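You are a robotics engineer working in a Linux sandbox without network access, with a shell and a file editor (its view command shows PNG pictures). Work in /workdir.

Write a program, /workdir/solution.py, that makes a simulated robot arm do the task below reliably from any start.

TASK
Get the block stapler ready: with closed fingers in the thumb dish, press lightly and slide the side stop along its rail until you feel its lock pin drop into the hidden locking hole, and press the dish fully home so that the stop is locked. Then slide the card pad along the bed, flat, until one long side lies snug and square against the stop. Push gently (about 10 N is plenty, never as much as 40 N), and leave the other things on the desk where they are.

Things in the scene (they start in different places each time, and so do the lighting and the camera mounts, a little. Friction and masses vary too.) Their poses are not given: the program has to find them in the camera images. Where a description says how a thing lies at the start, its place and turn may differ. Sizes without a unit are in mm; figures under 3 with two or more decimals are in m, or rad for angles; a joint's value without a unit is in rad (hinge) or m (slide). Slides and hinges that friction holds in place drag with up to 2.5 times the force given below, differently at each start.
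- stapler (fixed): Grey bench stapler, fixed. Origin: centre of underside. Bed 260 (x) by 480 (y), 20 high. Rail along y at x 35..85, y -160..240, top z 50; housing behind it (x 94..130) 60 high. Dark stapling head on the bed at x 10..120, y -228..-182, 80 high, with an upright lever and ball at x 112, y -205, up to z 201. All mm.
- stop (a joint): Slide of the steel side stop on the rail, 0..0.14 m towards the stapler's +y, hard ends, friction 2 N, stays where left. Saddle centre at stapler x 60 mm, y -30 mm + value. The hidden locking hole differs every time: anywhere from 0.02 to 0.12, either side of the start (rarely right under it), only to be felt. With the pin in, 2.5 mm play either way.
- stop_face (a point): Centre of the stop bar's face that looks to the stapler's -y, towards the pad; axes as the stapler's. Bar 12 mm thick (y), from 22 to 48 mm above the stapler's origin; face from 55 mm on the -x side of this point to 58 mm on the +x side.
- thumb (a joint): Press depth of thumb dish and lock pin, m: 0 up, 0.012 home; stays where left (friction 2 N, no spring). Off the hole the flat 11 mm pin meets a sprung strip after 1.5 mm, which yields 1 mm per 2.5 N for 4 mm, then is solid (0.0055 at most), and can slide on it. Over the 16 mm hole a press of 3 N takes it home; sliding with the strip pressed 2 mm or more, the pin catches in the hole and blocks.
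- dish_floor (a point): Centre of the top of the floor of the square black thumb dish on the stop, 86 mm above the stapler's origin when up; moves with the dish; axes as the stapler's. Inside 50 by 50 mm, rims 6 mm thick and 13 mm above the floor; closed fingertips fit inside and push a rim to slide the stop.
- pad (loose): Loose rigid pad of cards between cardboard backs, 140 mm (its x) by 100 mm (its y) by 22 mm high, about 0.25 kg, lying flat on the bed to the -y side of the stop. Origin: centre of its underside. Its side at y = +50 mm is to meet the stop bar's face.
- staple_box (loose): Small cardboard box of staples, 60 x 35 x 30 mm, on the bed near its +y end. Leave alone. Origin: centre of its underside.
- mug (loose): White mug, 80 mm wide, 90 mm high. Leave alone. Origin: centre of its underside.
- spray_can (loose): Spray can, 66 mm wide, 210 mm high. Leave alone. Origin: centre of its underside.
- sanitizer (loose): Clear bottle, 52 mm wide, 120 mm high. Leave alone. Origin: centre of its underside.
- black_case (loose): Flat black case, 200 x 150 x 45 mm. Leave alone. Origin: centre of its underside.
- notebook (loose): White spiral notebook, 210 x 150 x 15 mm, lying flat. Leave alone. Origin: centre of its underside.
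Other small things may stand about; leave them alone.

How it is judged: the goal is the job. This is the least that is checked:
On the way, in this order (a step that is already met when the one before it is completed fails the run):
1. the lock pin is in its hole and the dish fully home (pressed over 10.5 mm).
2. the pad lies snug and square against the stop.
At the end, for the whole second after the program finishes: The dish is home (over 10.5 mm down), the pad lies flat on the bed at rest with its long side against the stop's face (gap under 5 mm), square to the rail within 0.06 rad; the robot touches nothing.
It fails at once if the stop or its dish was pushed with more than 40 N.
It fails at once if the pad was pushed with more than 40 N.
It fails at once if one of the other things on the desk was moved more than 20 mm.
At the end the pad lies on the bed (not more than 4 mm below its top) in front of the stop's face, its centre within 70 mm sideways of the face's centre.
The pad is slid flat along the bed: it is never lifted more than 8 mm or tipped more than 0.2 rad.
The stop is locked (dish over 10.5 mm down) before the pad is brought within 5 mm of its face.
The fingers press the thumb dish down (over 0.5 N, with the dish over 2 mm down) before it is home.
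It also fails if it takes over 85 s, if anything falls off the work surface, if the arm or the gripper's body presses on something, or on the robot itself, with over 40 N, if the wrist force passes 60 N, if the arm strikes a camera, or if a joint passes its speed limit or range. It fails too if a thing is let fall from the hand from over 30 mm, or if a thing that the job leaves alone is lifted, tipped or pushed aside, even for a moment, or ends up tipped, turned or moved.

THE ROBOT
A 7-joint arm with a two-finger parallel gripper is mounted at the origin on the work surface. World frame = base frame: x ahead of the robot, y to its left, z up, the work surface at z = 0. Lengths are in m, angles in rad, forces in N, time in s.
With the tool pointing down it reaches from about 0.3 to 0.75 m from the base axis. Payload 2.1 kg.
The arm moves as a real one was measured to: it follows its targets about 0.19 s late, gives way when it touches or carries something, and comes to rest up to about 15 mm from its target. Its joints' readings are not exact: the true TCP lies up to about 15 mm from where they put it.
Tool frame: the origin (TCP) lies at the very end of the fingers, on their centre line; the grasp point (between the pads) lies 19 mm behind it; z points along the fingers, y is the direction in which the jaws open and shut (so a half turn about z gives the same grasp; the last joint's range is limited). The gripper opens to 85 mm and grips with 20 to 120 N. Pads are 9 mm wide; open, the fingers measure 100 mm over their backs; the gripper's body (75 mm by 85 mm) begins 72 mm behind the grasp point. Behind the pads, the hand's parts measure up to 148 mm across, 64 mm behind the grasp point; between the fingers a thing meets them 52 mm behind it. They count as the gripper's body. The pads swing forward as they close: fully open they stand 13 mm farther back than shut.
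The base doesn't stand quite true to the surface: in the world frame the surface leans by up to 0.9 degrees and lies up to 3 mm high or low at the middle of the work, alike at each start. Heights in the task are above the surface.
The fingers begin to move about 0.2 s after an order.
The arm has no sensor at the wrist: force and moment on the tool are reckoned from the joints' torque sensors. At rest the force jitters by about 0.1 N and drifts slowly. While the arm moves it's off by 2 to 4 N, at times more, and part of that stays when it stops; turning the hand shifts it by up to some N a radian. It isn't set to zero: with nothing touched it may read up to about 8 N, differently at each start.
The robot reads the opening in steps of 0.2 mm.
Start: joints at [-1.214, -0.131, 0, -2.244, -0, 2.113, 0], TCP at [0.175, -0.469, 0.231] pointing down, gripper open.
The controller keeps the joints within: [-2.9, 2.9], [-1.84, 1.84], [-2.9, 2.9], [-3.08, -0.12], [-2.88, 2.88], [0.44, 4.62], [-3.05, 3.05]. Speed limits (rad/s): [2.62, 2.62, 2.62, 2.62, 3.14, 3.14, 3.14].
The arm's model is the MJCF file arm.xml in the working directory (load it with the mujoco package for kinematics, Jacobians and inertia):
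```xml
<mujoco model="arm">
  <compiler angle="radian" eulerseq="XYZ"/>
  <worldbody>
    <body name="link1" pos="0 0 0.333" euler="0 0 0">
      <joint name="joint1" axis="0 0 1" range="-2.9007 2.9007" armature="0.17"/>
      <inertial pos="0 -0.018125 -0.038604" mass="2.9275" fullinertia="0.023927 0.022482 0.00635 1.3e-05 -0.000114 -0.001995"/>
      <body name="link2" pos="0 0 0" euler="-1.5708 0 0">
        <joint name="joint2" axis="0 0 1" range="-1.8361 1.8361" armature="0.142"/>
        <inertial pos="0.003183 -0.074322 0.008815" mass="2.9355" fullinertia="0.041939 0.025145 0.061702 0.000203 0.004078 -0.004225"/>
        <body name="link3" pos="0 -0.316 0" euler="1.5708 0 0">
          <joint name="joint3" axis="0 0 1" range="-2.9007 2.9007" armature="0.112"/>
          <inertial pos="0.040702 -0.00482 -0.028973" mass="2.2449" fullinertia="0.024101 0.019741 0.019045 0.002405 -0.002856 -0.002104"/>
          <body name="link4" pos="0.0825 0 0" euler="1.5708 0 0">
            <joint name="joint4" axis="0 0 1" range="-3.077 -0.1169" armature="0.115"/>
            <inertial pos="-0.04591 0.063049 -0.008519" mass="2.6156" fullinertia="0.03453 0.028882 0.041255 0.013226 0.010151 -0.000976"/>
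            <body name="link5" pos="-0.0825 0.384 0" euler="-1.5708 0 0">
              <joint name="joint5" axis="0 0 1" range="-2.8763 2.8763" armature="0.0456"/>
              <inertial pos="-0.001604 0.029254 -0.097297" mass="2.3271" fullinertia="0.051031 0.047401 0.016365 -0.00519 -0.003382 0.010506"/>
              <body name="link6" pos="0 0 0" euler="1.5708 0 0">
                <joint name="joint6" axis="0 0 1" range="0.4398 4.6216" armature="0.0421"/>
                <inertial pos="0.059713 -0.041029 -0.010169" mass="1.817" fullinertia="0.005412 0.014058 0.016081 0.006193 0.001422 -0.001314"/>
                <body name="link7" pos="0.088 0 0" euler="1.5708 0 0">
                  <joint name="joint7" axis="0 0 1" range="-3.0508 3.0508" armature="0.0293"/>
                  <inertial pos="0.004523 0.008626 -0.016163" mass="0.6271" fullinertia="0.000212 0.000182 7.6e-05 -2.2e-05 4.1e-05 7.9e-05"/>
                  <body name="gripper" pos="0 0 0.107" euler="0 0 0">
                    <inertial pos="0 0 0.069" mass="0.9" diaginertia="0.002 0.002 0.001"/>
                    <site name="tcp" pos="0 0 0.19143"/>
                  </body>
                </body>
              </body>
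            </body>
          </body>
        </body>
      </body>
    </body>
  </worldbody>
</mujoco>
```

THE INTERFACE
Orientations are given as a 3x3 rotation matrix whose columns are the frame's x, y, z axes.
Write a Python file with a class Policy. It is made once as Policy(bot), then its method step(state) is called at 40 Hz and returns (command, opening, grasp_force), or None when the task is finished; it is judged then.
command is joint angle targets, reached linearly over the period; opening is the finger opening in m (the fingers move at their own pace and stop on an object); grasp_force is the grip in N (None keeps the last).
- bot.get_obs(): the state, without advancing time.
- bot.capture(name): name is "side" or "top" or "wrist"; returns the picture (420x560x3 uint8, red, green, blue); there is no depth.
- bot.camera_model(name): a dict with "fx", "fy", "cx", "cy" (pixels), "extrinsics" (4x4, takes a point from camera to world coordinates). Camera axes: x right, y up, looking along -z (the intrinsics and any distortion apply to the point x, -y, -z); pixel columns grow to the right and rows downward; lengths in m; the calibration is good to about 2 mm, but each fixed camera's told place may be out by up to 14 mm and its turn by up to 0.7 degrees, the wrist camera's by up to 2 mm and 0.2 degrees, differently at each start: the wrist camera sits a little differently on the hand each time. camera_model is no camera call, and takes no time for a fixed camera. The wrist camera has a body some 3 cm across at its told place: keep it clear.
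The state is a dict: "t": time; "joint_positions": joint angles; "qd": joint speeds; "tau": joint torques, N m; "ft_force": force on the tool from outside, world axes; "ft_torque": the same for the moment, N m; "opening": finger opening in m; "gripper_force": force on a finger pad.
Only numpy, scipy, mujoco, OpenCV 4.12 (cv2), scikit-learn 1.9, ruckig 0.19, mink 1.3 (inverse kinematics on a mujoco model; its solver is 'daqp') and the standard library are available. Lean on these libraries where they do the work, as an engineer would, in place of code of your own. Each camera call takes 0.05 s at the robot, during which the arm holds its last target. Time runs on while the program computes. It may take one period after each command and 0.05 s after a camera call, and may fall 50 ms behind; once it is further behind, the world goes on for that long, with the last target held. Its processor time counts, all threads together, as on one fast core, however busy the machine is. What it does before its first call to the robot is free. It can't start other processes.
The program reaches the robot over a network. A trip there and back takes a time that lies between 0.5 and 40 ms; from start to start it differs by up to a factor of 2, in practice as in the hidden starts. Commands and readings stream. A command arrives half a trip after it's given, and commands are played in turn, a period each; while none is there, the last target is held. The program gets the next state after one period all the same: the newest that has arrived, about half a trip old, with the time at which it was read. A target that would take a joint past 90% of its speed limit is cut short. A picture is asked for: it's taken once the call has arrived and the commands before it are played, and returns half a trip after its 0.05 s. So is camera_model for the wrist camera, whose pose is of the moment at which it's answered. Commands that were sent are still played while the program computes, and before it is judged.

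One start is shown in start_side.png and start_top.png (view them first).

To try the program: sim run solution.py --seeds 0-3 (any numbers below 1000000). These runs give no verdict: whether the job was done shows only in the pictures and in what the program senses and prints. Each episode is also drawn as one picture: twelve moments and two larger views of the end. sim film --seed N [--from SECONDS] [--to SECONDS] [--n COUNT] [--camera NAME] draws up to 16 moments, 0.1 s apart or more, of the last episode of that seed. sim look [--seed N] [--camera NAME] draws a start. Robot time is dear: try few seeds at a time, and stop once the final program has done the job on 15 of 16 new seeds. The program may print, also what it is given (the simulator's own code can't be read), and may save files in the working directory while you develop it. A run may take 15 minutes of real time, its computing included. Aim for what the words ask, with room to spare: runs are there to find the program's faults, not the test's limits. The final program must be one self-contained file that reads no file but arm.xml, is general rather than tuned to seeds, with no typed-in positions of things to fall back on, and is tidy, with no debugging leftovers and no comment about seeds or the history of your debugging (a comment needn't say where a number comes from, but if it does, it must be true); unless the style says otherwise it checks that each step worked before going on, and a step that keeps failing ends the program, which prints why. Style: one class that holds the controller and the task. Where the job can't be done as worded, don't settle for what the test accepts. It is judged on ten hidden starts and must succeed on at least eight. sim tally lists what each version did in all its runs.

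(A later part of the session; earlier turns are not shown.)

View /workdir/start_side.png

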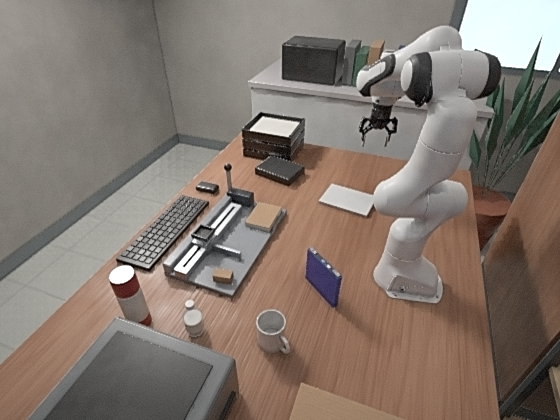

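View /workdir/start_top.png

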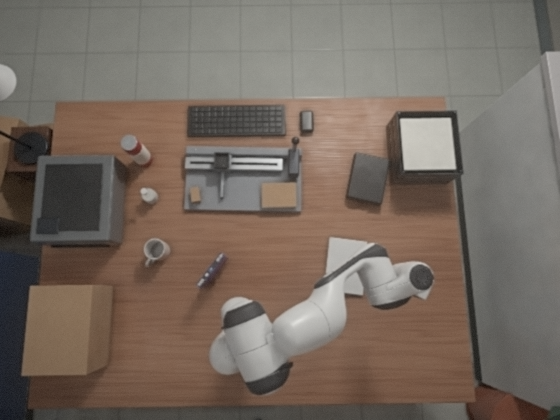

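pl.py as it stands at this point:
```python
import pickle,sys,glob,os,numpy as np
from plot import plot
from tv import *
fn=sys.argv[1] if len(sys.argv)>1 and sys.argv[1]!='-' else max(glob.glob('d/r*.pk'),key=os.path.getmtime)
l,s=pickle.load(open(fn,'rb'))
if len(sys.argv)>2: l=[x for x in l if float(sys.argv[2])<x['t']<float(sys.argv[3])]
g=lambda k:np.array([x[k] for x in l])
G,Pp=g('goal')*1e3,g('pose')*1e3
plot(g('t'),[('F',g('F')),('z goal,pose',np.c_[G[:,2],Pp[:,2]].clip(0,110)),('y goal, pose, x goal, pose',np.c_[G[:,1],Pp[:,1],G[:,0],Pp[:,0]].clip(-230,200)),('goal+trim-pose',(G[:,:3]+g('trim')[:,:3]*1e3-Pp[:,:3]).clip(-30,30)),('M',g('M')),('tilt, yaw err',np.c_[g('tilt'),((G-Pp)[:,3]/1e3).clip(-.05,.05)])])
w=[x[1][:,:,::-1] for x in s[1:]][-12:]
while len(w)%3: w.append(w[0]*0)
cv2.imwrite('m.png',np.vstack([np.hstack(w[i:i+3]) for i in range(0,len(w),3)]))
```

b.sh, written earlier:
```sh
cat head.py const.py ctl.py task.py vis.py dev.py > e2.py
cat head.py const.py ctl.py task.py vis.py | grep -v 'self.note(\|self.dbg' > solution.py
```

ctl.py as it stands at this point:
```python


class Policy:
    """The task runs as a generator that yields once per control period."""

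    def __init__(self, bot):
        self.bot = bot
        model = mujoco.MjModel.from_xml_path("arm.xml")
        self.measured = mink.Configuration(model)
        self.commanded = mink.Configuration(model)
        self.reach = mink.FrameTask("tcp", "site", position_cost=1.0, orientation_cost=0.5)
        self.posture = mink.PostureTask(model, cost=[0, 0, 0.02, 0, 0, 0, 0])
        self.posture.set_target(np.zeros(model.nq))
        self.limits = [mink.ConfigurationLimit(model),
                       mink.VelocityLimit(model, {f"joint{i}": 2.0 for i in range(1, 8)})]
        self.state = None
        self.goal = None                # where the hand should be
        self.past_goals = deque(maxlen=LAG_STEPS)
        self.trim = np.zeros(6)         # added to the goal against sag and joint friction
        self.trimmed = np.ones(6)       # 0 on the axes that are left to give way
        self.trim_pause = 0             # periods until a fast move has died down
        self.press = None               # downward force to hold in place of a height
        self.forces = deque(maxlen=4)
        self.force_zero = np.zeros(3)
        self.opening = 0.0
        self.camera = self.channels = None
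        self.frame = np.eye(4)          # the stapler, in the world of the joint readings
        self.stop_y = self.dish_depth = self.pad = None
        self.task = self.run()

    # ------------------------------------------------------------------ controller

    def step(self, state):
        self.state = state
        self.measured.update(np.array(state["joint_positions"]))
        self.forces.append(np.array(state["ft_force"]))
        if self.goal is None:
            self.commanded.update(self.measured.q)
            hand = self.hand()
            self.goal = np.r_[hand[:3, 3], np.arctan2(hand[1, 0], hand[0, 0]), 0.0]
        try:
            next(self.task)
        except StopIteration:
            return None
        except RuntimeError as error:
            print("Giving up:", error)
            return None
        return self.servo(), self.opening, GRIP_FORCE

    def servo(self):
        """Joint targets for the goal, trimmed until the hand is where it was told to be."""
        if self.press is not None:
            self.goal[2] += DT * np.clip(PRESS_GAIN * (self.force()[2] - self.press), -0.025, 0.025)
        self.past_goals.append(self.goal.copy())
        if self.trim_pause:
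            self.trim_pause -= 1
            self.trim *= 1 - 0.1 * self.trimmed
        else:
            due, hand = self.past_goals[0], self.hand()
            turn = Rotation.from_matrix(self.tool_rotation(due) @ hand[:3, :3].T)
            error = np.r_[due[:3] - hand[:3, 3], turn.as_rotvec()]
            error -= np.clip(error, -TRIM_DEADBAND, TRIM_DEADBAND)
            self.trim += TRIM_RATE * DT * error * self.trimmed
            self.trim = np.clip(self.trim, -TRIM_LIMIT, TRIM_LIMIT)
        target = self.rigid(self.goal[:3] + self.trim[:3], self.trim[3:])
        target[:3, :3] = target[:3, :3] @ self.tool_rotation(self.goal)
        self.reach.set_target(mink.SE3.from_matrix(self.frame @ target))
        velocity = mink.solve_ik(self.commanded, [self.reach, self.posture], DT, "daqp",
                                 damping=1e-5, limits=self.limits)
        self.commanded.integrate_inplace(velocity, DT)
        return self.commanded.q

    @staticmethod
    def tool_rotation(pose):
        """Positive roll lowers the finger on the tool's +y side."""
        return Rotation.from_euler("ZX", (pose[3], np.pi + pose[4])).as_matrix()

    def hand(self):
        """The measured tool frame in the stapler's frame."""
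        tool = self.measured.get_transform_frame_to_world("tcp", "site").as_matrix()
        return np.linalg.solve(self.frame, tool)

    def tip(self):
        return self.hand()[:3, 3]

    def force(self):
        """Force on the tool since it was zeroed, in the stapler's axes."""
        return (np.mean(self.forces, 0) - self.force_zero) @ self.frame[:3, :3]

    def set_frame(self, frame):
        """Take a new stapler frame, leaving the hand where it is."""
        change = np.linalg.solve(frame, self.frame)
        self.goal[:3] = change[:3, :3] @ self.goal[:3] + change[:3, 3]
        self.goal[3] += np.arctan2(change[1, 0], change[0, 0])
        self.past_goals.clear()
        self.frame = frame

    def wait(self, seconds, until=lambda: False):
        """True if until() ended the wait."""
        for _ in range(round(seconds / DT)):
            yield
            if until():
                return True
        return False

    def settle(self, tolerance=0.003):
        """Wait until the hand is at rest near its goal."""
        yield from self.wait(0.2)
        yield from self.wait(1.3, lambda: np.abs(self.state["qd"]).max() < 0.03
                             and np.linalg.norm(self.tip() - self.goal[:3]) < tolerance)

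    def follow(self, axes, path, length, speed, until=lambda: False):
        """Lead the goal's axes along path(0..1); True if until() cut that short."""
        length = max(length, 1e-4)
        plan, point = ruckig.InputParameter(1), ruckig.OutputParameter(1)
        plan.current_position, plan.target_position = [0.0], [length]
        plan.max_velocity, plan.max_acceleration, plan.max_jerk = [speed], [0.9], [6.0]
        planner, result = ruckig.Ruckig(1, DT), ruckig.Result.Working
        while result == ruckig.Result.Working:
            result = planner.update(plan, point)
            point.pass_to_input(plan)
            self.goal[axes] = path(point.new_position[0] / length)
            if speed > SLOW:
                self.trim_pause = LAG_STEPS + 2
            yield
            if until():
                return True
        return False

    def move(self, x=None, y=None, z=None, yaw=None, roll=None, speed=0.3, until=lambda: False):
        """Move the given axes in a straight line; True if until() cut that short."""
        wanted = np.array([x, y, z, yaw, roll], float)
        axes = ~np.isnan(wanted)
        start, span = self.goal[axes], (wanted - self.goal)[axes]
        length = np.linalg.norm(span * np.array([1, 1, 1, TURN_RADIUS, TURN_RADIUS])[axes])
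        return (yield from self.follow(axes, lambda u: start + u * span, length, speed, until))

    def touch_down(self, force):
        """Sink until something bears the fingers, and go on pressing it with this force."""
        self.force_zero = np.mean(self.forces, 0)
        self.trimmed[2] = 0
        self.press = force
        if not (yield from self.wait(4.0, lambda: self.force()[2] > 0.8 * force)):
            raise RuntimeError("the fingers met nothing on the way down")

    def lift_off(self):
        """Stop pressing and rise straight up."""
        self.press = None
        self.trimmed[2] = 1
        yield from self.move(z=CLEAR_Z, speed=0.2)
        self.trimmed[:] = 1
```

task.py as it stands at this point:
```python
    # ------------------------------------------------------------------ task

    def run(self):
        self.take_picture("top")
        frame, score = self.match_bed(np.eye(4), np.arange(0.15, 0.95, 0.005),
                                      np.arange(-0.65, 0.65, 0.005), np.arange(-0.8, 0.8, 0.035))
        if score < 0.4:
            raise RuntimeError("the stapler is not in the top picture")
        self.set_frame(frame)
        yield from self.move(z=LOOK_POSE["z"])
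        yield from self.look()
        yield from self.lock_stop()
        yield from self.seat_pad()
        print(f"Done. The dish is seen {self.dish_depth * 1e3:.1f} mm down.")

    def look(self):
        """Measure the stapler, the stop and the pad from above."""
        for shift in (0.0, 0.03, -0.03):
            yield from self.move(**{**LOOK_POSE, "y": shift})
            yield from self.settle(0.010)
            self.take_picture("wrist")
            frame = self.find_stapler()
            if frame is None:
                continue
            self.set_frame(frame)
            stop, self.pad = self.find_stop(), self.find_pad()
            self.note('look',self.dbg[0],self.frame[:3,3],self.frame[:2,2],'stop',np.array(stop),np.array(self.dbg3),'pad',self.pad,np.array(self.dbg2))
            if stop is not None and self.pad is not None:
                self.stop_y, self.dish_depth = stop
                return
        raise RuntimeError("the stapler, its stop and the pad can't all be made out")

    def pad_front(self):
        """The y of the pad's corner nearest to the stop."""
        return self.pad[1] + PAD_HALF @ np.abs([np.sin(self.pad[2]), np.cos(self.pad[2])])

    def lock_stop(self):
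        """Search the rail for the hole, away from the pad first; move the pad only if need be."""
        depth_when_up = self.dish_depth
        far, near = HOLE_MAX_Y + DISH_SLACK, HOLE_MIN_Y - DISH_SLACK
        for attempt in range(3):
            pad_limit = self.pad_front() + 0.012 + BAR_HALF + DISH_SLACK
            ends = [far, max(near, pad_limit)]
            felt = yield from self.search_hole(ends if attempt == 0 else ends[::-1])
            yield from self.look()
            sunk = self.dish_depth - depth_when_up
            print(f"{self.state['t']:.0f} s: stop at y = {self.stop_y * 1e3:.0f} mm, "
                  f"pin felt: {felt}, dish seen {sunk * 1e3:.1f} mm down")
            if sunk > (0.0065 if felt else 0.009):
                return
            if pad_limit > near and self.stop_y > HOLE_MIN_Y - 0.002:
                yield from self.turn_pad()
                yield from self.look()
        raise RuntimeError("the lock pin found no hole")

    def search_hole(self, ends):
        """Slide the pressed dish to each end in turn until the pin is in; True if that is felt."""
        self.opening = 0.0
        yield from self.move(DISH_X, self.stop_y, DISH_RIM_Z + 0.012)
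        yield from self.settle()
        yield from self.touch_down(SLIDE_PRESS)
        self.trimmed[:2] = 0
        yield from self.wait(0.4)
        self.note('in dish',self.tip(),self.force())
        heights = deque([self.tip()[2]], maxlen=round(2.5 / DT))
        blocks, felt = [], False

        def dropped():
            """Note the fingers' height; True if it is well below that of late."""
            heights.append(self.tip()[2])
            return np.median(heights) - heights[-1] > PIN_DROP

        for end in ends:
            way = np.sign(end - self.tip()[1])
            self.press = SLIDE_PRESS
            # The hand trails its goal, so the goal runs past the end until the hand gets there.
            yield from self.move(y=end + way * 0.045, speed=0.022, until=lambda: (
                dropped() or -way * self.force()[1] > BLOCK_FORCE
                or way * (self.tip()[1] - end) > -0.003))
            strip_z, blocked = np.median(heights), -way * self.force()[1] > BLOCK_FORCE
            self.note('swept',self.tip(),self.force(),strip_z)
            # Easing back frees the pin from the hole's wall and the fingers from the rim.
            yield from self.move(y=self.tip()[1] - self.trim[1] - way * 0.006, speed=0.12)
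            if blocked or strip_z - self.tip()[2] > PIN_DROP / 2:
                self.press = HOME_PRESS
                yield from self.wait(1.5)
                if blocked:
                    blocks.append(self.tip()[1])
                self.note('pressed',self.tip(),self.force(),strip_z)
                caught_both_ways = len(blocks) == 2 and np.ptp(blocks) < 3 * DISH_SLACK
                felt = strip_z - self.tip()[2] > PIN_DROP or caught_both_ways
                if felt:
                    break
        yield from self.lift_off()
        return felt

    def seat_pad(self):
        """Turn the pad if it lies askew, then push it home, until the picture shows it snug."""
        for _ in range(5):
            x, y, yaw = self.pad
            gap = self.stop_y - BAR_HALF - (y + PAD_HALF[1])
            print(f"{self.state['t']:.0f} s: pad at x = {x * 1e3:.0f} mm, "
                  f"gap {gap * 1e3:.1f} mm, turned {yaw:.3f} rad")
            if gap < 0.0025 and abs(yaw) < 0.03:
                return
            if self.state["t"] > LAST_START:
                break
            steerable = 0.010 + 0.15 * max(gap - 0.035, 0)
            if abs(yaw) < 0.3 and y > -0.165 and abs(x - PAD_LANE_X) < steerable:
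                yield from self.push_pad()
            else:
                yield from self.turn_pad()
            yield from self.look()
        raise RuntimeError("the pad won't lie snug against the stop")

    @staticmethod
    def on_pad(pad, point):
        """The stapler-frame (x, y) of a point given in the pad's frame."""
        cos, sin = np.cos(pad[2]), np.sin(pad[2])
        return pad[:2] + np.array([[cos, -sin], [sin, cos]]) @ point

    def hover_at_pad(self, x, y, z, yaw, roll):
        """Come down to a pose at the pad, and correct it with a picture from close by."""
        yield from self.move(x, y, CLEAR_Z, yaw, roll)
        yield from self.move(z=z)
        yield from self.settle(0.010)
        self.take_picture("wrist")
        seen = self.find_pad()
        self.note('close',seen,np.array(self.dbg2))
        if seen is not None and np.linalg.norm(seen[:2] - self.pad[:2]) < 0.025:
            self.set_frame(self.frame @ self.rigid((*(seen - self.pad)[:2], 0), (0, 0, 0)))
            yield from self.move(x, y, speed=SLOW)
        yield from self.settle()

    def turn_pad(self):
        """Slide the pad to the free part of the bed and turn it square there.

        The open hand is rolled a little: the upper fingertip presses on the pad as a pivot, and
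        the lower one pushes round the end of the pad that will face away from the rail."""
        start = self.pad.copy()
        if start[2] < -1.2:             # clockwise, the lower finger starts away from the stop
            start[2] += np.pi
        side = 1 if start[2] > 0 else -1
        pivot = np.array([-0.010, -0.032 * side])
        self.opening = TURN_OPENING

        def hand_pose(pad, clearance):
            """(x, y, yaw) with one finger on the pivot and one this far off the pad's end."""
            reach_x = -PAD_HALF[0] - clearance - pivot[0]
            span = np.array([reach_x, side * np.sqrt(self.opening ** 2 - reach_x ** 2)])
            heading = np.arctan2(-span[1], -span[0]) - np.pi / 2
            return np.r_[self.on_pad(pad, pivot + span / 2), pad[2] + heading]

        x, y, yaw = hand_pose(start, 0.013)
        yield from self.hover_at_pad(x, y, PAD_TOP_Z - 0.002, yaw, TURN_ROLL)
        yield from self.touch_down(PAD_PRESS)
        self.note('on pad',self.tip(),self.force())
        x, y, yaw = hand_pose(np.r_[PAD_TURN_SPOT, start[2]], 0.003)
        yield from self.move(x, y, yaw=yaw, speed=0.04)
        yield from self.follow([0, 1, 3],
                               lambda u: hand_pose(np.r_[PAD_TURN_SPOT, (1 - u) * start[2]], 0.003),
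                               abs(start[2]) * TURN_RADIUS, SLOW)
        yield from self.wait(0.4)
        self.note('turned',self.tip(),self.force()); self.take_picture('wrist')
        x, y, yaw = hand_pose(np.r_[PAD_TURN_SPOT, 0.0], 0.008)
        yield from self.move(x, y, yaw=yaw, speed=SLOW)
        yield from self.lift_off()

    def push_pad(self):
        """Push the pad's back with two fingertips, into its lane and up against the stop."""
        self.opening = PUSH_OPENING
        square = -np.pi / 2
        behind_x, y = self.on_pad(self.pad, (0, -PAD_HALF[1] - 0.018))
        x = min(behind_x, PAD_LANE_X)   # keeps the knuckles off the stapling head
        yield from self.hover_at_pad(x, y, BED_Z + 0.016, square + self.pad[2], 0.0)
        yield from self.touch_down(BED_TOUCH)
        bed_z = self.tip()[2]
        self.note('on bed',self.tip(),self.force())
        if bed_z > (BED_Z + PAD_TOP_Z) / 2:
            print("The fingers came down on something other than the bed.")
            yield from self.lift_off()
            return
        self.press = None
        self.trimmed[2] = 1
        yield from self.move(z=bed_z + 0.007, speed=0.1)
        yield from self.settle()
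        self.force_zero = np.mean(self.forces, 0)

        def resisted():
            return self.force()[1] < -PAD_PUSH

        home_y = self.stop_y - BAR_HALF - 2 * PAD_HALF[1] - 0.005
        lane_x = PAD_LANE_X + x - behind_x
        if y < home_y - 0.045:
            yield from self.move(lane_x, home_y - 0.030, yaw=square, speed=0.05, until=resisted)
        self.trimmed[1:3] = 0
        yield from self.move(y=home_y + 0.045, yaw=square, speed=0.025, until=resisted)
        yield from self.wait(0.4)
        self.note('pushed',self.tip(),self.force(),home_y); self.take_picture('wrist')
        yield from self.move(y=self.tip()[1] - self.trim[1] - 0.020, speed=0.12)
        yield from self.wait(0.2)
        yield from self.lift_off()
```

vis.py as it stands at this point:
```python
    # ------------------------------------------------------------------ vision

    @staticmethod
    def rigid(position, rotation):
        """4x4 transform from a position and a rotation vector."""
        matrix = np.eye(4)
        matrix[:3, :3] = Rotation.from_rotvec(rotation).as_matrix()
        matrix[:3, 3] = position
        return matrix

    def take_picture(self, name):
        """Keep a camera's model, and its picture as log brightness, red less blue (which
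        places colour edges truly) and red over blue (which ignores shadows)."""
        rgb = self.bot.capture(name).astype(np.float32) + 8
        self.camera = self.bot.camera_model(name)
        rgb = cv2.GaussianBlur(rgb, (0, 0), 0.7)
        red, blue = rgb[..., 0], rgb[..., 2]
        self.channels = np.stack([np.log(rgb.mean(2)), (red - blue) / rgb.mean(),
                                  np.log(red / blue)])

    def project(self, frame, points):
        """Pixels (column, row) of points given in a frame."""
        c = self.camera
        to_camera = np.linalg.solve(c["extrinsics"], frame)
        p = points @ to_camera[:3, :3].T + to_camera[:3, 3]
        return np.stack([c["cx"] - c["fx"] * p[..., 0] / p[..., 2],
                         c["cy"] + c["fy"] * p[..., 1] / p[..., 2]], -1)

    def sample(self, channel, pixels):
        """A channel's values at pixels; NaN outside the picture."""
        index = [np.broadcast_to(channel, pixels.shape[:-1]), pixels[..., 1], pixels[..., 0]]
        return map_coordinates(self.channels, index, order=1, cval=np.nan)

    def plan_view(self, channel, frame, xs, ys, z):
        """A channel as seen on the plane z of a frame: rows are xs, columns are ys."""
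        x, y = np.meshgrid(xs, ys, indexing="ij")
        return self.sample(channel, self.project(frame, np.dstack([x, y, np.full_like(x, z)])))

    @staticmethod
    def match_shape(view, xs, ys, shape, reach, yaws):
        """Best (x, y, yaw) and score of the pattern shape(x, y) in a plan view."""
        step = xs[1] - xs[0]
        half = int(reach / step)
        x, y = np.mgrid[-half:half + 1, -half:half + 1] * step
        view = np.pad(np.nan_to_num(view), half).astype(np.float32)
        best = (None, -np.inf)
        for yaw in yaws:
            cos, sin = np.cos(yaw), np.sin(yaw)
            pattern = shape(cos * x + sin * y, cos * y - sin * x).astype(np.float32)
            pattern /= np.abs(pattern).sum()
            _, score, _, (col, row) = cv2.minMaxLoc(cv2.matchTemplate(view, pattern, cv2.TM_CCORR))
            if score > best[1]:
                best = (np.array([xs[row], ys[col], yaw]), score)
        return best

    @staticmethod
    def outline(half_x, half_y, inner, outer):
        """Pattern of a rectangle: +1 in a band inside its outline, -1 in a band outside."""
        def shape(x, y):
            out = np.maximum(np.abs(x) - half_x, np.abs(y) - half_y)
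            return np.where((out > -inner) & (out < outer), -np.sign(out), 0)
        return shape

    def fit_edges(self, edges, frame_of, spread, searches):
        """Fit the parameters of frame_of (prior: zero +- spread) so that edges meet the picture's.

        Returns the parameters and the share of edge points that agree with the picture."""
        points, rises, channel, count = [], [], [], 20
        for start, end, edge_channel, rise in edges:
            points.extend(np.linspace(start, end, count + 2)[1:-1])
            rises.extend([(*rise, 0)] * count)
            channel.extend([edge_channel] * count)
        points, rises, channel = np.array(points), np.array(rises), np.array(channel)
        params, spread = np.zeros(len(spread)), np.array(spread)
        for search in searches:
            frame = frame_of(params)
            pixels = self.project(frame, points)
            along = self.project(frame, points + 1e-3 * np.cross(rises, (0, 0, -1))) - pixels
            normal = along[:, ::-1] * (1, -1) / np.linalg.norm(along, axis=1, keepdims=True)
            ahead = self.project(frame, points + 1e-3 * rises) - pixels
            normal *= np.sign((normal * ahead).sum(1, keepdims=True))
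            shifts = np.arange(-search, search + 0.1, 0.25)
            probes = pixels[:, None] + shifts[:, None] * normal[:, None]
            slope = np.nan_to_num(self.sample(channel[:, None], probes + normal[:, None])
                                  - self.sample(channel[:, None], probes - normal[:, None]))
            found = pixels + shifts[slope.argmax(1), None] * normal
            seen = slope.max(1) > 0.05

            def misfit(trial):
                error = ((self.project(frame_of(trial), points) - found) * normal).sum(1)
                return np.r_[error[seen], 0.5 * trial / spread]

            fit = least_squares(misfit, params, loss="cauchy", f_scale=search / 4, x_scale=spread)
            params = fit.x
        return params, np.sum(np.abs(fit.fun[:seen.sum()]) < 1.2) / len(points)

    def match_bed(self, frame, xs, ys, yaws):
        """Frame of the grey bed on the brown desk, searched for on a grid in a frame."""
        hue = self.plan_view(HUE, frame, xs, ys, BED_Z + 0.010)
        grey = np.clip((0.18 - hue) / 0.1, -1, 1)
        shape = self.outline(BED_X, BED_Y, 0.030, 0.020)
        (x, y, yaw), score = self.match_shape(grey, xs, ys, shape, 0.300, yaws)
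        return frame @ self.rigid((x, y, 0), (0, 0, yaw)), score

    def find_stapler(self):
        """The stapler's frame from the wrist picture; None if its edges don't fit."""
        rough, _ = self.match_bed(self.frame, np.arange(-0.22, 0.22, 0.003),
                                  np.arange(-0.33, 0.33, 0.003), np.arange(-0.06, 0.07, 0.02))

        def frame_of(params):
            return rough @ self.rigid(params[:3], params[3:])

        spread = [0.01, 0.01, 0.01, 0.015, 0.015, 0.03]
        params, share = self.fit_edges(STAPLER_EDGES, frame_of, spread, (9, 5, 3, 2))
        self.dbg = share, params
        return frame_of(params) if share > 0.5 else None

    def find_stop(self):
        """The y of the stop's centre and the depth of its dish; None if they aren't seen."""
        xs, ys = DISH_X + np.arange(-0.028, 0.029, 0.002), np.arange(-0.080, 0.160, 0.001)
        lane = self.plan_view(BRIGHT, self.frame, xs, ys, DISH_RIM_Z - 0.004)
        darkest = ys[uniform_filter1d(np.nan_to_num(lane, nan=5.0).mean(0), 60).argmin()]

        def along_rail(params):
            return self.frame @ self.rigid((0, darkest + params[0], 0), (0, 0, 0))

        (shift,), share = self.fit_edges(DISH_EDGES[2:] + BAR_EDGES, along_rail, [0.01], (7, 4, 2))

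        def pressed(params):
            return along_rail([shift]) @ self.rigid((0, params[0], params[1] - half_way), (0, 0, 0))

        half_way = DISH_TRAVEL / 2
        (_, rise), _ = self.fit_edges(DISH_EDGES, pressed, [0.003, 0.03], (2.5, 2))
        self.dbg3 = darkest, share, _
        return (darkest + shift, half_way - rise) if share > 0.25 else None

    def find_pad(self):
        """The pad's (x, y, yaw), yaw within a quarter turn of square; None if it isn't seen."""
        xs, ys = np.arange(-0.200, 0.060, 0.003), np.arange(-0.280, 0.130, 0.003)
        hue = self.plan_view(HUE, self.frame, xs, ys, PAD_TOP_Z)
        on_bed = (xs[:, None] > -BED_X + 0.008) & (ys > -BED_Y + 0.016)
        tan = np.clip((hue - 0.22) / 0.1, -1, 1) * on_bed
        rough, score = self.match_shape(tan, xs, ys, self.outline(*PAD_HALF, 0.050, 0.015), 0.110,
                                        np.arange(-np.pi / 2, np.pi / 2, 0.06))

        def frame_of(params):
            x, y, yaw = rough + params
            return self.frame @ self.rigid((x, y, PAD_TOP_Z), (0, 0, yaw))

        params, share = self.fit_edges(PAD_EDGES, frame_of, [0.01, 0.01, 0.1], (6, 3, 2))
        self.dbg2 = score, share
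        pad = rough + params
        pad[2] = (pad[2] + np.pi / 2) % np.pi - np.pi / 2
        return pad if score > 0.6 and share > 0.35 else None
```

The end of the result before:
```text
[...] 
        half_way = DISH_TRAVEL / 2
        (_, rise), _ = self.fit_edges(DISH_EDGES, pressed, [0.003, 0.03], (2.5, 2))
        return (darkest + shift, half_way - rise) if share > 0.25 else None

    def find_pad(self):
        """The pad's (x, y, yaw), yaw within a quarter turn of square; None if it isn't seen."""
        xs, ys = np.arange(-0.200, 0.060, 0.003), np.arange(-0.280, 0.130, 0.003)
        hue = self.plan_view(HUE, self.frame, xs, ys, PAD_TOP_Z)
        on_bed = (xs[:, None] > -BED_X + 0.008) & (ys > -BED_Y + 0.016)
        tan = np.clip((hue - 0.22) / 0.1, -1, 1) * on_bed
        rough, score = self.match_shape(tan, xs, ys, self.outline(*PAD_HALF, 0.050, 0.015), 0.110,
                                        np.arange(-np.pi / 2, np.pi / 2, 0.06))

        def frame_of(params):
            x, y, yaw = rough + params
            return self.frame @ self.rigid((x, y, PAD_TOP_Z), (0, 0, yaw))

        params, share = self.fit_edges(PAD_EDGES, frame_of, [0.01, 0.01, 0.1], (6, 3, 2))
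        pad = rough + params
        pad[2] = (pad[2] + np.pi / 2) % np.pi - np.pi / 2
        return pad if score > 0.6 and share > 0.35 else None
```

```bash
cd /workdir; python - <<'E'
def sub(fn,*pairs):
    t=open(fn).read()
    for a,b in pairs:
        assert a in t,a
        t=t.replace(a,b)
    open(fn,'w').write(t)
sub('ctl.py',("self.wait(4.0,","self.wait(6.0,"))
sub('task.py',("""        print(f"Done.""","""        if self.dish_depth < DISH_TRAVEL / 2:
            raise RuntimeError("the dish is no longer home")
        print(f"Done."""),
("well below that of late","well below its recent level"))
sub('vis.py',("""        def pressed(params):
""","""        half_way = DISH_TRAVEL / 2

        def pressed(params):
"""),("""        half_way = DISH_TRAVEL / 2
        (_, rise)""","        (_, rise)"),("BAR_EDGES, along_rail, [0.01], (7, 4, 2))\n\n","BAR_EDGES, along_rail, [0.01], (7, 4, 2))\n"))
E
sh b.sh; sim run e2.py --seeds 5; python pl.py
```

View /workdir/p.png

```text
seed 5: ran (53.64 s, 0.44 s of it while the program computed)
  peaks (forces smoothed over 0.04 s; joint_speed as a share of its limit): {'wrist_N': 19.98, 'joint_speed': 0.46}
  printed:
    3.5 look 0.9091 [ 0.4871 -0.0786  0.0071] [-0.0004  0.0208] stop [0.0265 0.0011] [0.024 0.95  1.   ] pad [-0.0537 -0.1063  1.5127] [0.9066 1.    ]
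    8.4 in dish [0.0608 0.0279 0.0753] [-4.2433  0.1998  8.941 ]
    11.8 swept [0.0638 0.0542 0.0757] [ -2.5441 -14.0847  11.6662] 0.0755
    14.1 pressed [0.0638 0.0526 0.0757] [-3.7148  3.0461 12.8729] 0.0755
    17.6 swept [0.0645 0.0118 0.0748] [-1.9153 14.0893 11.7618] 0.0751
    19.8 pressed [0.0646 0.0131 0.0748] [-2.8153 -2.1572 12.478 ] 0.0751
    21.9 look 0.9227 [ 0.4862 -0.0785  0.0065] [0.0018 0.0192] stop [0.0257 0.0132] [0.022  0.6625 0.95  ] pad [-0.0539 -0.1056  1.5145] [0.9057 0.8875]
    22 s: stop at y = 26 mm, pin felt: True, dish seen 12.1 mm down
    22 s: pad at x = -54 mm, gap 75.3 mm, turned 1.514 rad
    24.5 close [-0.0538 -0.0999  1.5192] [0.9169 0.95  ]
    27.1 on pad [-0.0452 -0.1527  0.0217] [-2.2075  0.7787  8.0085]
    32.5 turned [-0.1014 -0.1173  0.021 ] [ 1.9437 -0.514  10.45  ]
    36.8 look 0.8591 [ 0.4864 -0.0792  0.0067] [0.0055 0.0201] stop [0.0252 0.0133] [0.022  0.775  0.9875] pad [-0.0629 -0.1177  0.0014] [0.8016 0.975 ]
    37 s: pad at x = -63 mm, gap 86.9 mm, turned 0.001 rad
    39.7 close [-0.0618 -0.1103  0.0096] [0.7626 0.5875]
    42.5 on bed [-0.0617 -0.1863  0.0156] [-2.2265  1.2025  6.3263]
    47.8 pushed [-0.0521 -0.0827  0.0247] [ -0.0608 -10.7974  -0.7836] -0.0858
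    52.1 look 0.9091 [ 0.4866 -0.0778  0.0069] [0.0014 0.0206] stop [0.0311 0.0122] [0.027  0.6875 1.    ] pad [-0.0559 -0.0263 -0.0042] [0.8482 1.    ]
    52 s: pad at x = -56 mm, gap 1.3 mm, turned -0.004 rad
    Done. The dish is seen 12.2 mm down.
    d/r9214780398.pk
seed 5 drawn, picture: /workdir/pics/film_12_5.png
1 run
```

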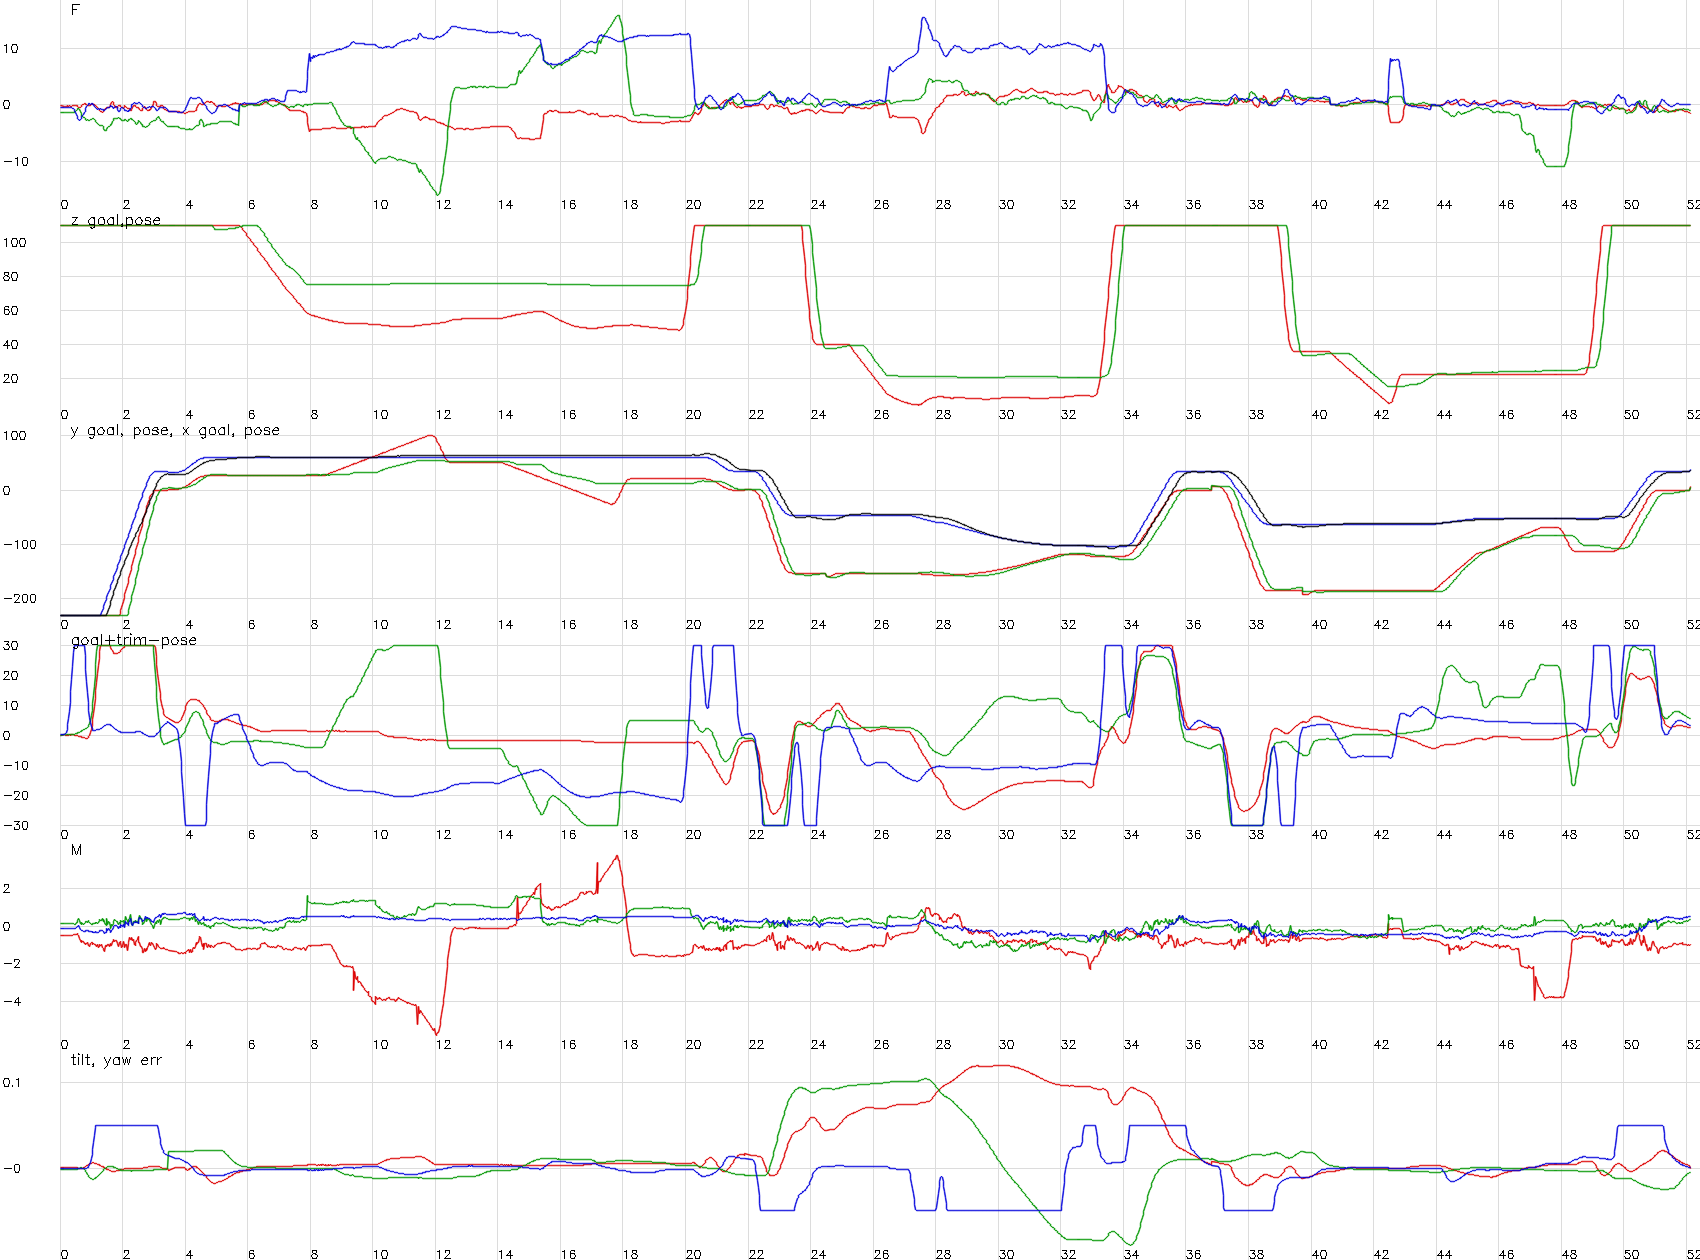

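```bash
cd /workdir; sim run solution.py --seeds 1000-1007
```

```text
seed 1000: ran (61.33 s, 0.49 s of it while the program computed)
  peaks (forces smoothed over 0.04 s; joint_speed as a share of its limit): {'wrist_N': 15.02, 'joint_speed': 0.52}
  printed:
    18 s: stop at y = 59 mm, pin felt: False, dish seen 2.2 mm down
    44 s: stop at y = 48 mm, pin felt: True, dish seen 11.3 mm down
    44 s: pad at x = -65 mm, gap 107.0 mm, turned 0.039 rad
    60 s: pad at x = -54 mm, gap -0.3 mm, turned -0.010 rad
    Done. The dish is seen 13.2 mm down.
seed 1001: ran (56.58 s, 0.41 s of it while the program computed)
  peaks (forces smoothed over 0.04 s; joint_speed as a share of its limit): {'wrist_N': 16.93, 'joint_speed': 0.44}
  printed:
    24 s: stop at y = 9 mm, pin felt: True, dish seen 12.4 mm down
    24 s: pad at x = -51 mm, gap 54.0 mm, turned -1.547 rad
    39 s: pad at x = -62 mm, gap 72.1 mm, turned -0.014 rad
    55 s: pad at x = -61 mm, gap 1.0 mm, turned -0.013 rad
    Done. The dish is seen 13.9 mm down.
seed 1002: ran (34.61 s, 0.36 s of it while the program computed)
  peaks (forces smoothed over 0.04 s; joint_speed as a share of its limit): {'wrist_N': 17.06, 'joint_speed': 0.41}
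  printed:
    17 s: stop at y = 42 mm, pin felt: True, dish seen 11.7 mm down
    17 s: pad at x = -49 mm, gap 113.8 mm, turned -0.036 rad
    33 s: pad at x = -54 mm, gap -0.0 mm, turned -0.004 rad
    Done. The dish is seen 12.8 mm down.
seed 1003: ran (49.05 s, 0.39 s of it while the program computed)
  peaks (forces smoothed over 0.04 s; joint_speed as a share of its limit): {'wrist_N': 17.07, 'joint_speed': 0.47}
  printed:
    15 s: stop at y = 63 mm, pin felt: True, dish seen 11.3 mm down
    15 s: pad at x = -40 mm, gap 85.6 mm, turned 1.461 rad
    31 s: pad at x = -61 mm, gap 125.2 mm, turned 0.015 rad
    48 s: pad at x = -56 mm, gap 1.1 mm, turned -0.007 rad
    Done. The dish is seen 13.0 mm down.
seed 1004: ran (35.13 s, 0.33 s of it while the program computed)
  peaks (forces smoothed over 0.04 s; joint_speed as a share of its limit): {'wrist_N': 16.8, 'joint_speed': 0.41}
  printed:
    16 s: stop at y = 43 mm, pin felt: True, dish seen 10.5 mm down
    16 s: pad at x = -49 mm, gap 113.3 mm, turned 0.020 rad
    34 s: pad at x = -56 mm, gap 0.5 mm, turned -0.005 rad
    Done. The dish is seen 11.5 mm down.
seed 1005: ran (45.47 s, 0.43 s of it while the program computed)
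  peaks (forces smoothed over 0.04 s; joint_speed as a share of its limit): {'wrist_N': 14.91, 'joint_speed': 0.46}
  printed:
    14 s: stop at y = 3 mm, pin felt: True, dish seen 12.1 mm down
    14 s: pad at x = -58 mm, gap 51.5 mm, turned -1.527 rad
    29 s: pad at x = -65 mm, gap 66.5 mm, turned 0.000 rad
    44 s: pad at x = -60 mm, gap 1.9 mm, turned -0.004 rad
    Done. The dish is seen 13.7 mm down.
seed 1006: ran (31.5 s, 0.33 s of it while the program computed)
  peaks (forces smoothed over 0.04 s; joint_speed as a share of its limit): {'wrist_N': 17.18, 'joint_speed': 0.41}
  printed:
    15 s: stop at y = 24 mm, pin felt: True, dish seen 12.3 mm down
    15 s: pad at x = -50 mm, gap 96.5 mm, turned -0.045 rad
    30 s: pad at x = -53 mm, gap -0.1 mm, turned -0.005 rad
    Done. The dish is seen 13.4 mm down.
seed 1007: ran (40.18 s, 0.33 s of it while the program computed)
  peaks (forces smoothed over 0.04 s; joint_speed as a share of its limit): {'wrist_N': 17.49, 'joint_speed': 0.4}
  printed:
    22 s: stop at y = 31 mm, pin felt: True, dish seen 11.6 mm down
    22 s: pad at x = -50 mm, gap 104.6 mm, turned -0.035 rad
    39 s: pad at x = -56 mm, gap 2.0 mm, turned -0.010 rad
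    Done. The dish is seen 15.0 mm down.
seed 1000 drawn, picture: /workdir/pics/film_20_1000.png
seed 1001 drawn, picture: /workdir/pics/film_20_1001.png
seed 1002 drawn, picture: /workdir/pics/film_20_1002.png
seed 1003 drawn, picture: /workdir/pics/film_20_1003.png
seed 1004 drawn, picture: /workdir/pics/film_20_1004.png
seed 1005 drawn, picture: /workdir/pics/film_20_1005.png
seed 1006 drawn, picture: /workdir/pics/film_20_1006.png
seed 1007 drawn, picture: /workdir/pics/film_20_1007.png
8 run
```

```bash
cd /workdir; sim run solution.py --seeds 1008-1015; python -c "
import cv2,numpy as np,glob
o=[]
for s in range(1000,1016):
    a=cv2.imread(glob.glob(f'pics/film_*_{s}.png')[0])[675:1000,:600]; o.append(cv2.resize(a,None,fx=.8,fy=.8,interpolation=cv2.INTER_AREA))
cv2.imwrite('m.png',np.vstack([np.hstack(o[i:i+4]) for i in range(0,16,4)]))"; sim tally
```

View /workdir/m.png

View /workdir/pics/film_20_1000.png

```text
seed 1008: ran (35.27 s, 0.37 s of it while the program computed)
  peaks (forces smoothed over 0.04 s; joint_speed as a share of its limit): {'wrist_N': 17.8, 'joint_speed': 0.42}
  printed:
    17 s: stop at y = 71 mm, pin felt: True, dish seen 11.0 mm down
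    17 s: pad at x = -51 mm, gap 143.5 mm, turned -0.066 rad
    34 s: pad at x = -55 mm, gap 0.2 mm, turned -0.005 rad
    Done. The dish is seen 14.0 mm down.
seed 1009: ran (52.1 s, 0.42 s of it while the program computed)
  peaks (forces smoothed over 0.04 s; joint_speed as a share of its limit): {'wrist_N': 17.45, 'joint_speed': 0.47}
  printed:
    17 s: stop at y = 60 mm, pin felt: True, dish seen 12.1 mm down
    17 s: pad at x = -63 mm, gap 145.2 mm, turned -1.562 rad
    33 s: pad at x = -62 mm, gap 126.4 mm, turned -0.015 rad
    51 s: pad at x = -57 mm, gap 0.6 mm, turned -0.006 rad
    Done. The dish is seen 13.8 mm down.
seed 1010: ran (54.93 s, 0.39 s of it while the program computed)
  peaks (forces smoothed over 0.04 s; joint_speed as a share of its limit): {'wrist_N': 19.19, 'joint_speed': 0.44}
  printed:
    22 s: stop at y = 61 mm, pin felt: True, dish seen 11.7 mm down
    22 s: pad at x = -49 mm, gap 93.0 mm, turned 1.397 rad
    37 s: pad at x = -62 mm, gap 121.9 mm, turned -0.005 rad
    53 s: pad at x = -57 mm, gap -0.5 mm, turned -0.006 rad
    Done. The dish is seen 11.3 mm down.
seed 1011: ran (47.89 s, 0.39 s of it while the program computed)
  peaks (forces smoothed over 0.04 s; joint_speed as a share of its limit): {'wrist_N': 19.73, 'joint_speed': 0.52}
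  printed:
    15 s: stop at y = 28 mm, pin felt: True, dish seen 12.7 mm down
    15 s: pad at x = -47 mm, gap 65.8 mm, turned -1.249 rad
    31 s: pad at x = -63 mm, gap 88.9 mm, turned 0.045 rad
    46 s: pad at x = -54 mm, gap 0.1 mm, turned -0.008 rad
    Done. The dish is seen 10.7 mm down.
seed 1012: ran (34.09 s, 0.31 s of it while the program computed)
  peaks (forces smoothed over 0.04 s; joint_speed as a share of its limit): {'wrist_N': 16.86, 'joint_speed': 0.43}
  printed:
    16 s: stop at y = 54 mm, pin felt: True, dish seen 12.1 mm down
    16 s: pad at x = -48 mm, gap 119.4 mm, turned -0.065 rad
    33 s: pad at x = -54 mm, gap -0.1 mm, turned -0.006 rad
    Done. The dish is seen 11.1 mm down.
seed 1013: ran (48.98 s, 0.42 s of it while the program computed)
  peaks (forces smoothed over 0.04 s; joint_speed as a share of its limit): {'wrist_N': 17.58, 'joint_speed': 0.49}
  printed:
    17 s: stop at y = 36 mm, pin felt: True, dish seen 12.1 mm down
    17 s: pad at x = -51 mm, gap 117.6 mm, turned 1.421 rad
    32 s: pad at x = -64 mm, gap 97.6 mm, turned 0.010 rad
    47 s: pad at x = -54 mm, gap 0.8 mm, turned -0.005 rad
    Done. The dish is seen 13.2 mm down.
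seed 1014: ran (54.36 s, 0.39 s of it while the program computed)
  peaks (forces smoothed over 0.04 s; joint_speed as a share of its limit): {'wrist_N': 18.92, 'joint_speed': 0.45}
  printed:
    23 s: stop at y = 15 mm, pin felt: True, dish seen 10.5 mm down
    23 s: pad at x = -62 mm, gap 55.7 mm, turned 1.452 rad
    38 s: pad at x = -62 mm, gap 76.6 mm, turned 0.035 rad
    53 s: pad at x = -58 mm, gap 0.6 mm, turned -0.004 rad
    Done. The dish is seen 14.3 mm down.
seed 1015: ran (36.36 s, 0.33 s of it while the program computed)
  peaks (forces smoothed over 0.04 s; joint_speed as a share of its limit): {'wrist_N': 17.98, 'joint_speed': 0.45}
  printed:
    18 s: stop at y = 86 mm, pin felt: True, dish seen 13.6 mm down
    18 s: pad at x = -51 mm, gap 155.6 mm, turned -0.016 rad
    35 s: pad at x = -53 mm, gap -1.1 mm, turned -0.003 rad
    Done. The dish is seen 12.2 mm down.
seed 1008 drawn, picture: /workdir/pics/film_28_1008.png
seed 1009 drawn, picture: /workdir/pics/film_28_1009.png
seed 1010 drawn, picture: /workdir/pics/film_28_1010.png
seed 1011 drawn, picture: /workdir/pics/film_28_1011.png
seed 1012 drawn, picture: /workdir/pics/film_28_1012.png
seed 1013 drawn, picture: /workdir/pics/film_28_1013.png
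seed 1014 drawn, picture: /workdir/pics/film_28_1014.png
seed 1015 drawn, picture: /workdir/pics/film_28_1015.png
8 run
version 1, probe.py: 1 runs, on seeds 5; peak wrist force 2 N, highest fall 0 mm, largest shift of a thing to be left alone 0 mm
version 2, e1.py: 1 runs, on seeds 5; peak wrist force 22 N, highest fall 0 mm, largest shift of a thing to be left alone 0 mm
version 3, e2.py: 1 runs, on seeds 7; peak wrist force 17 N, highest fall 0 mm, largest shift of a thing to be left alone 0 mm
version 4, e2.py: 3 runs, on seeds 1,11,31; peak wrist force 19 N, highest fall 0 mm, largest shift of a thing to be left alone 0 mm
version 5, e2.py: 5 runs, on seeds 3-4,6,28,34; peak wrist force 19 N, highest fall 0 mm, largest shift of a thing to be left alone 0 mm
version 6, e2.py: 1 runs, on seeds 5; peak wrist force 20 N, highest fall 0 mm, largest shift of a thing to be left alone 0 mm
version 7, solution.py as it stands: 16 runs, on seeds 1000-1015; peak wrist force 20 N, highest fall 0 mm, largest shift of a thing to be left alone 0 mm
```

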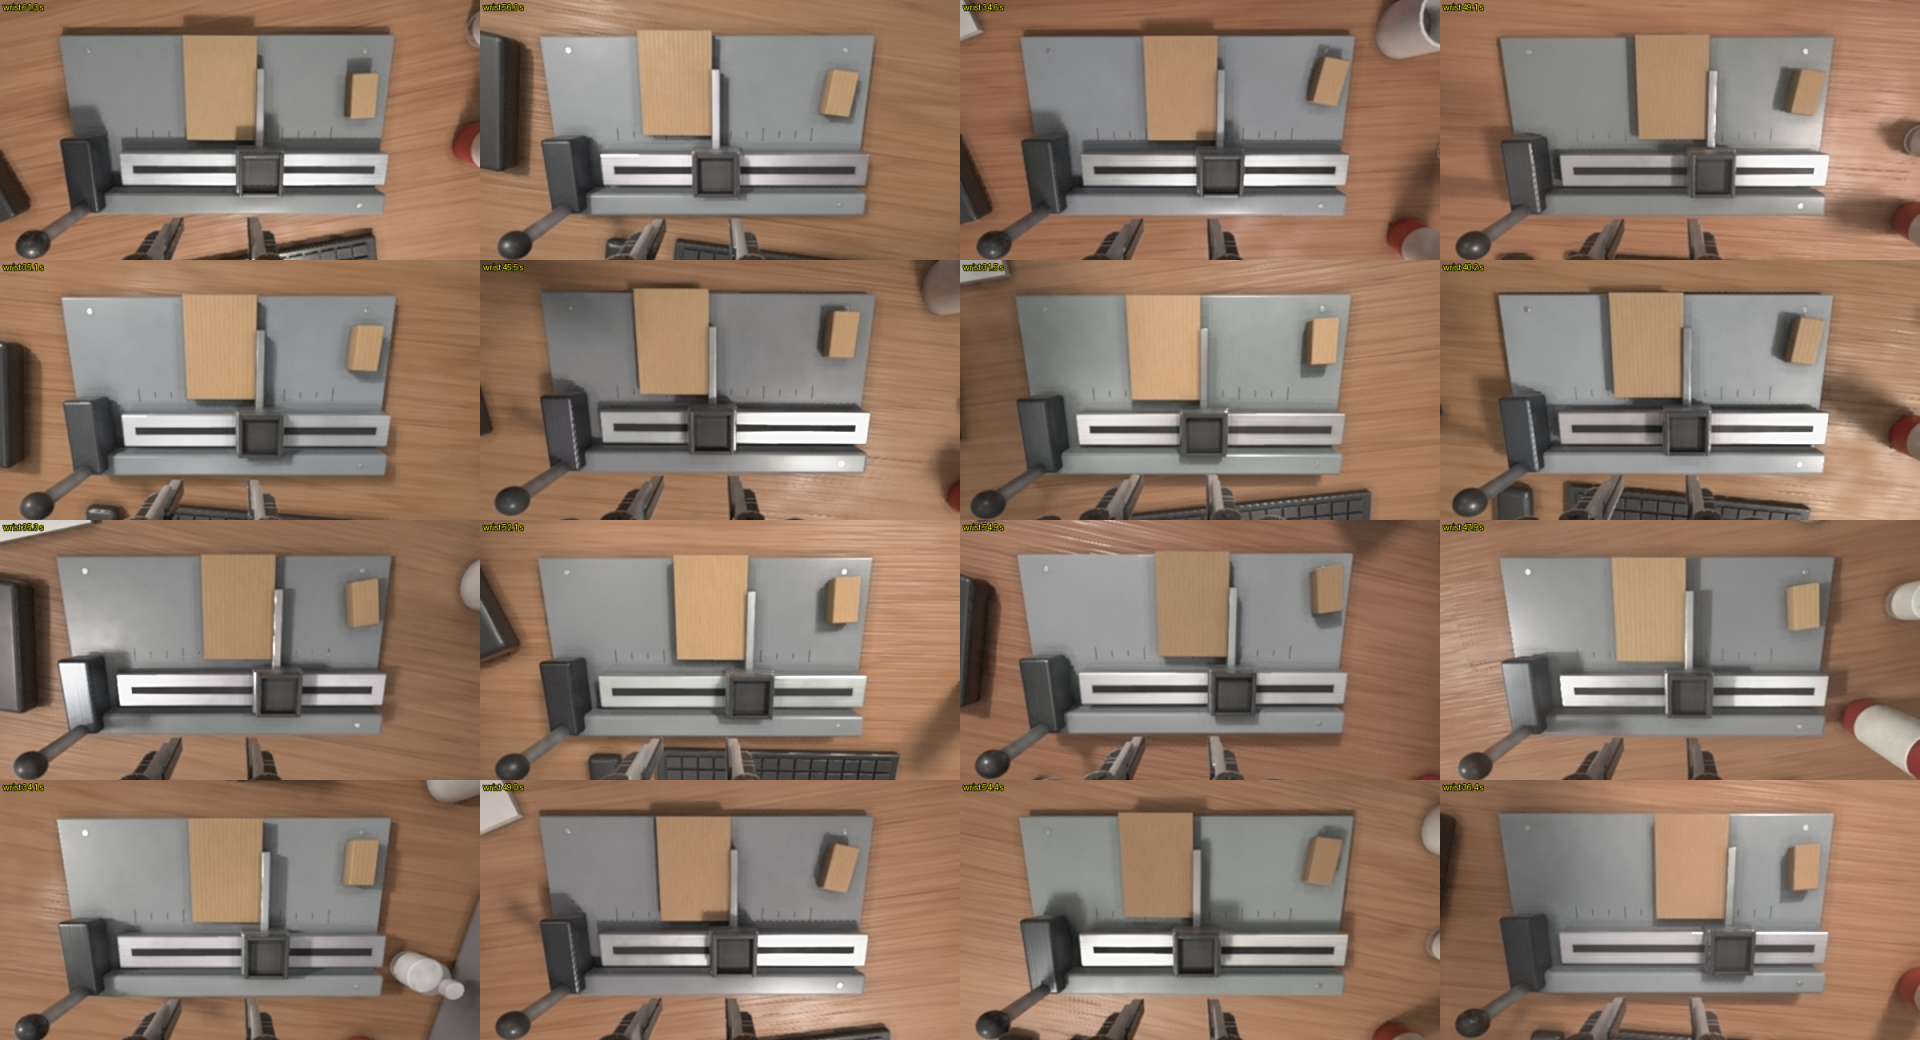

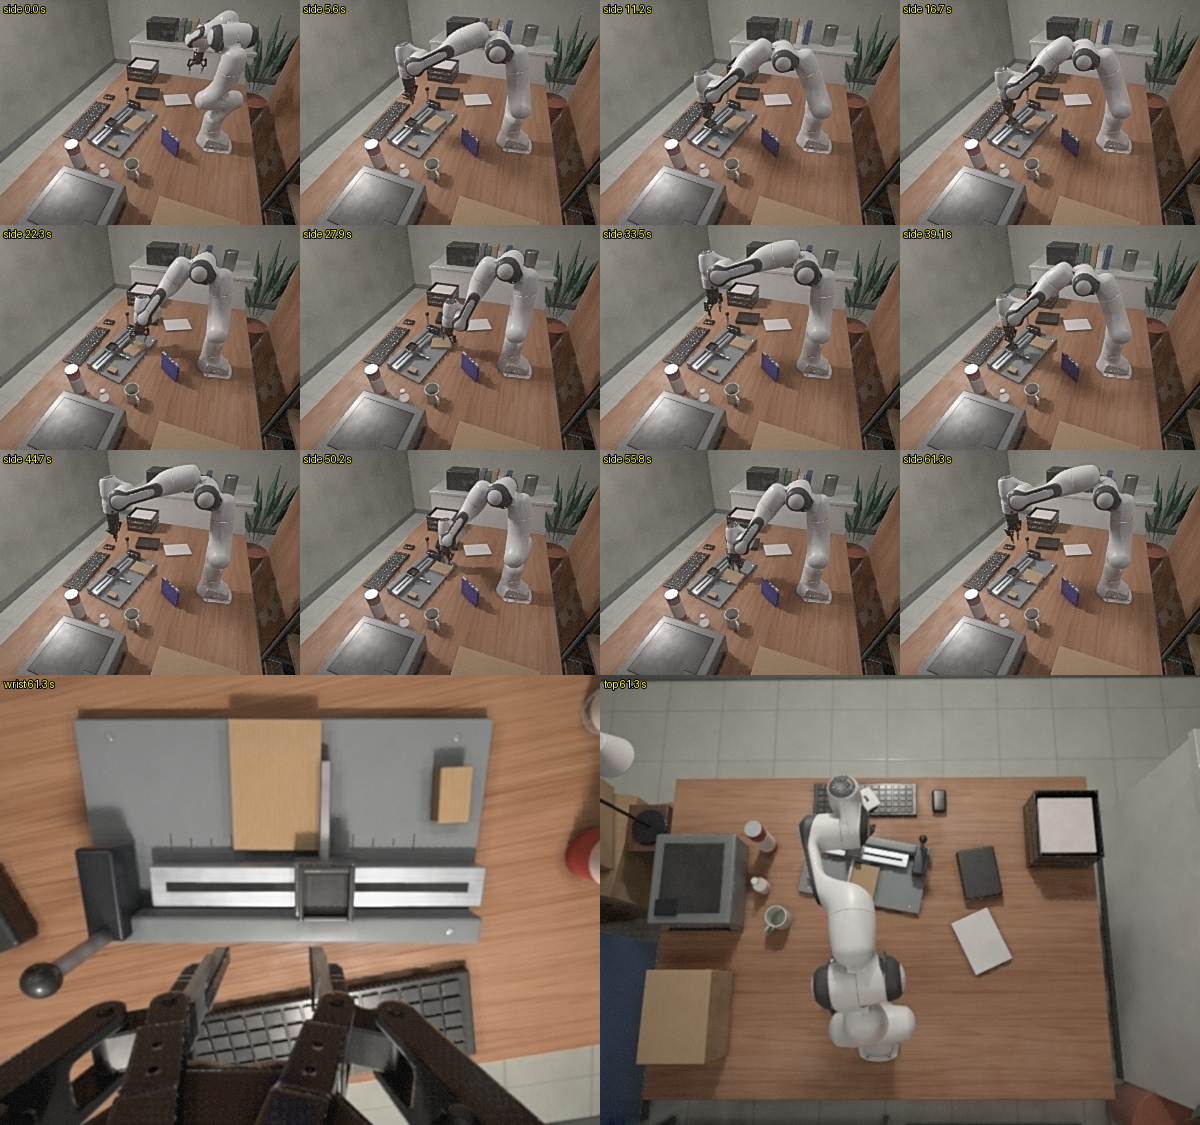

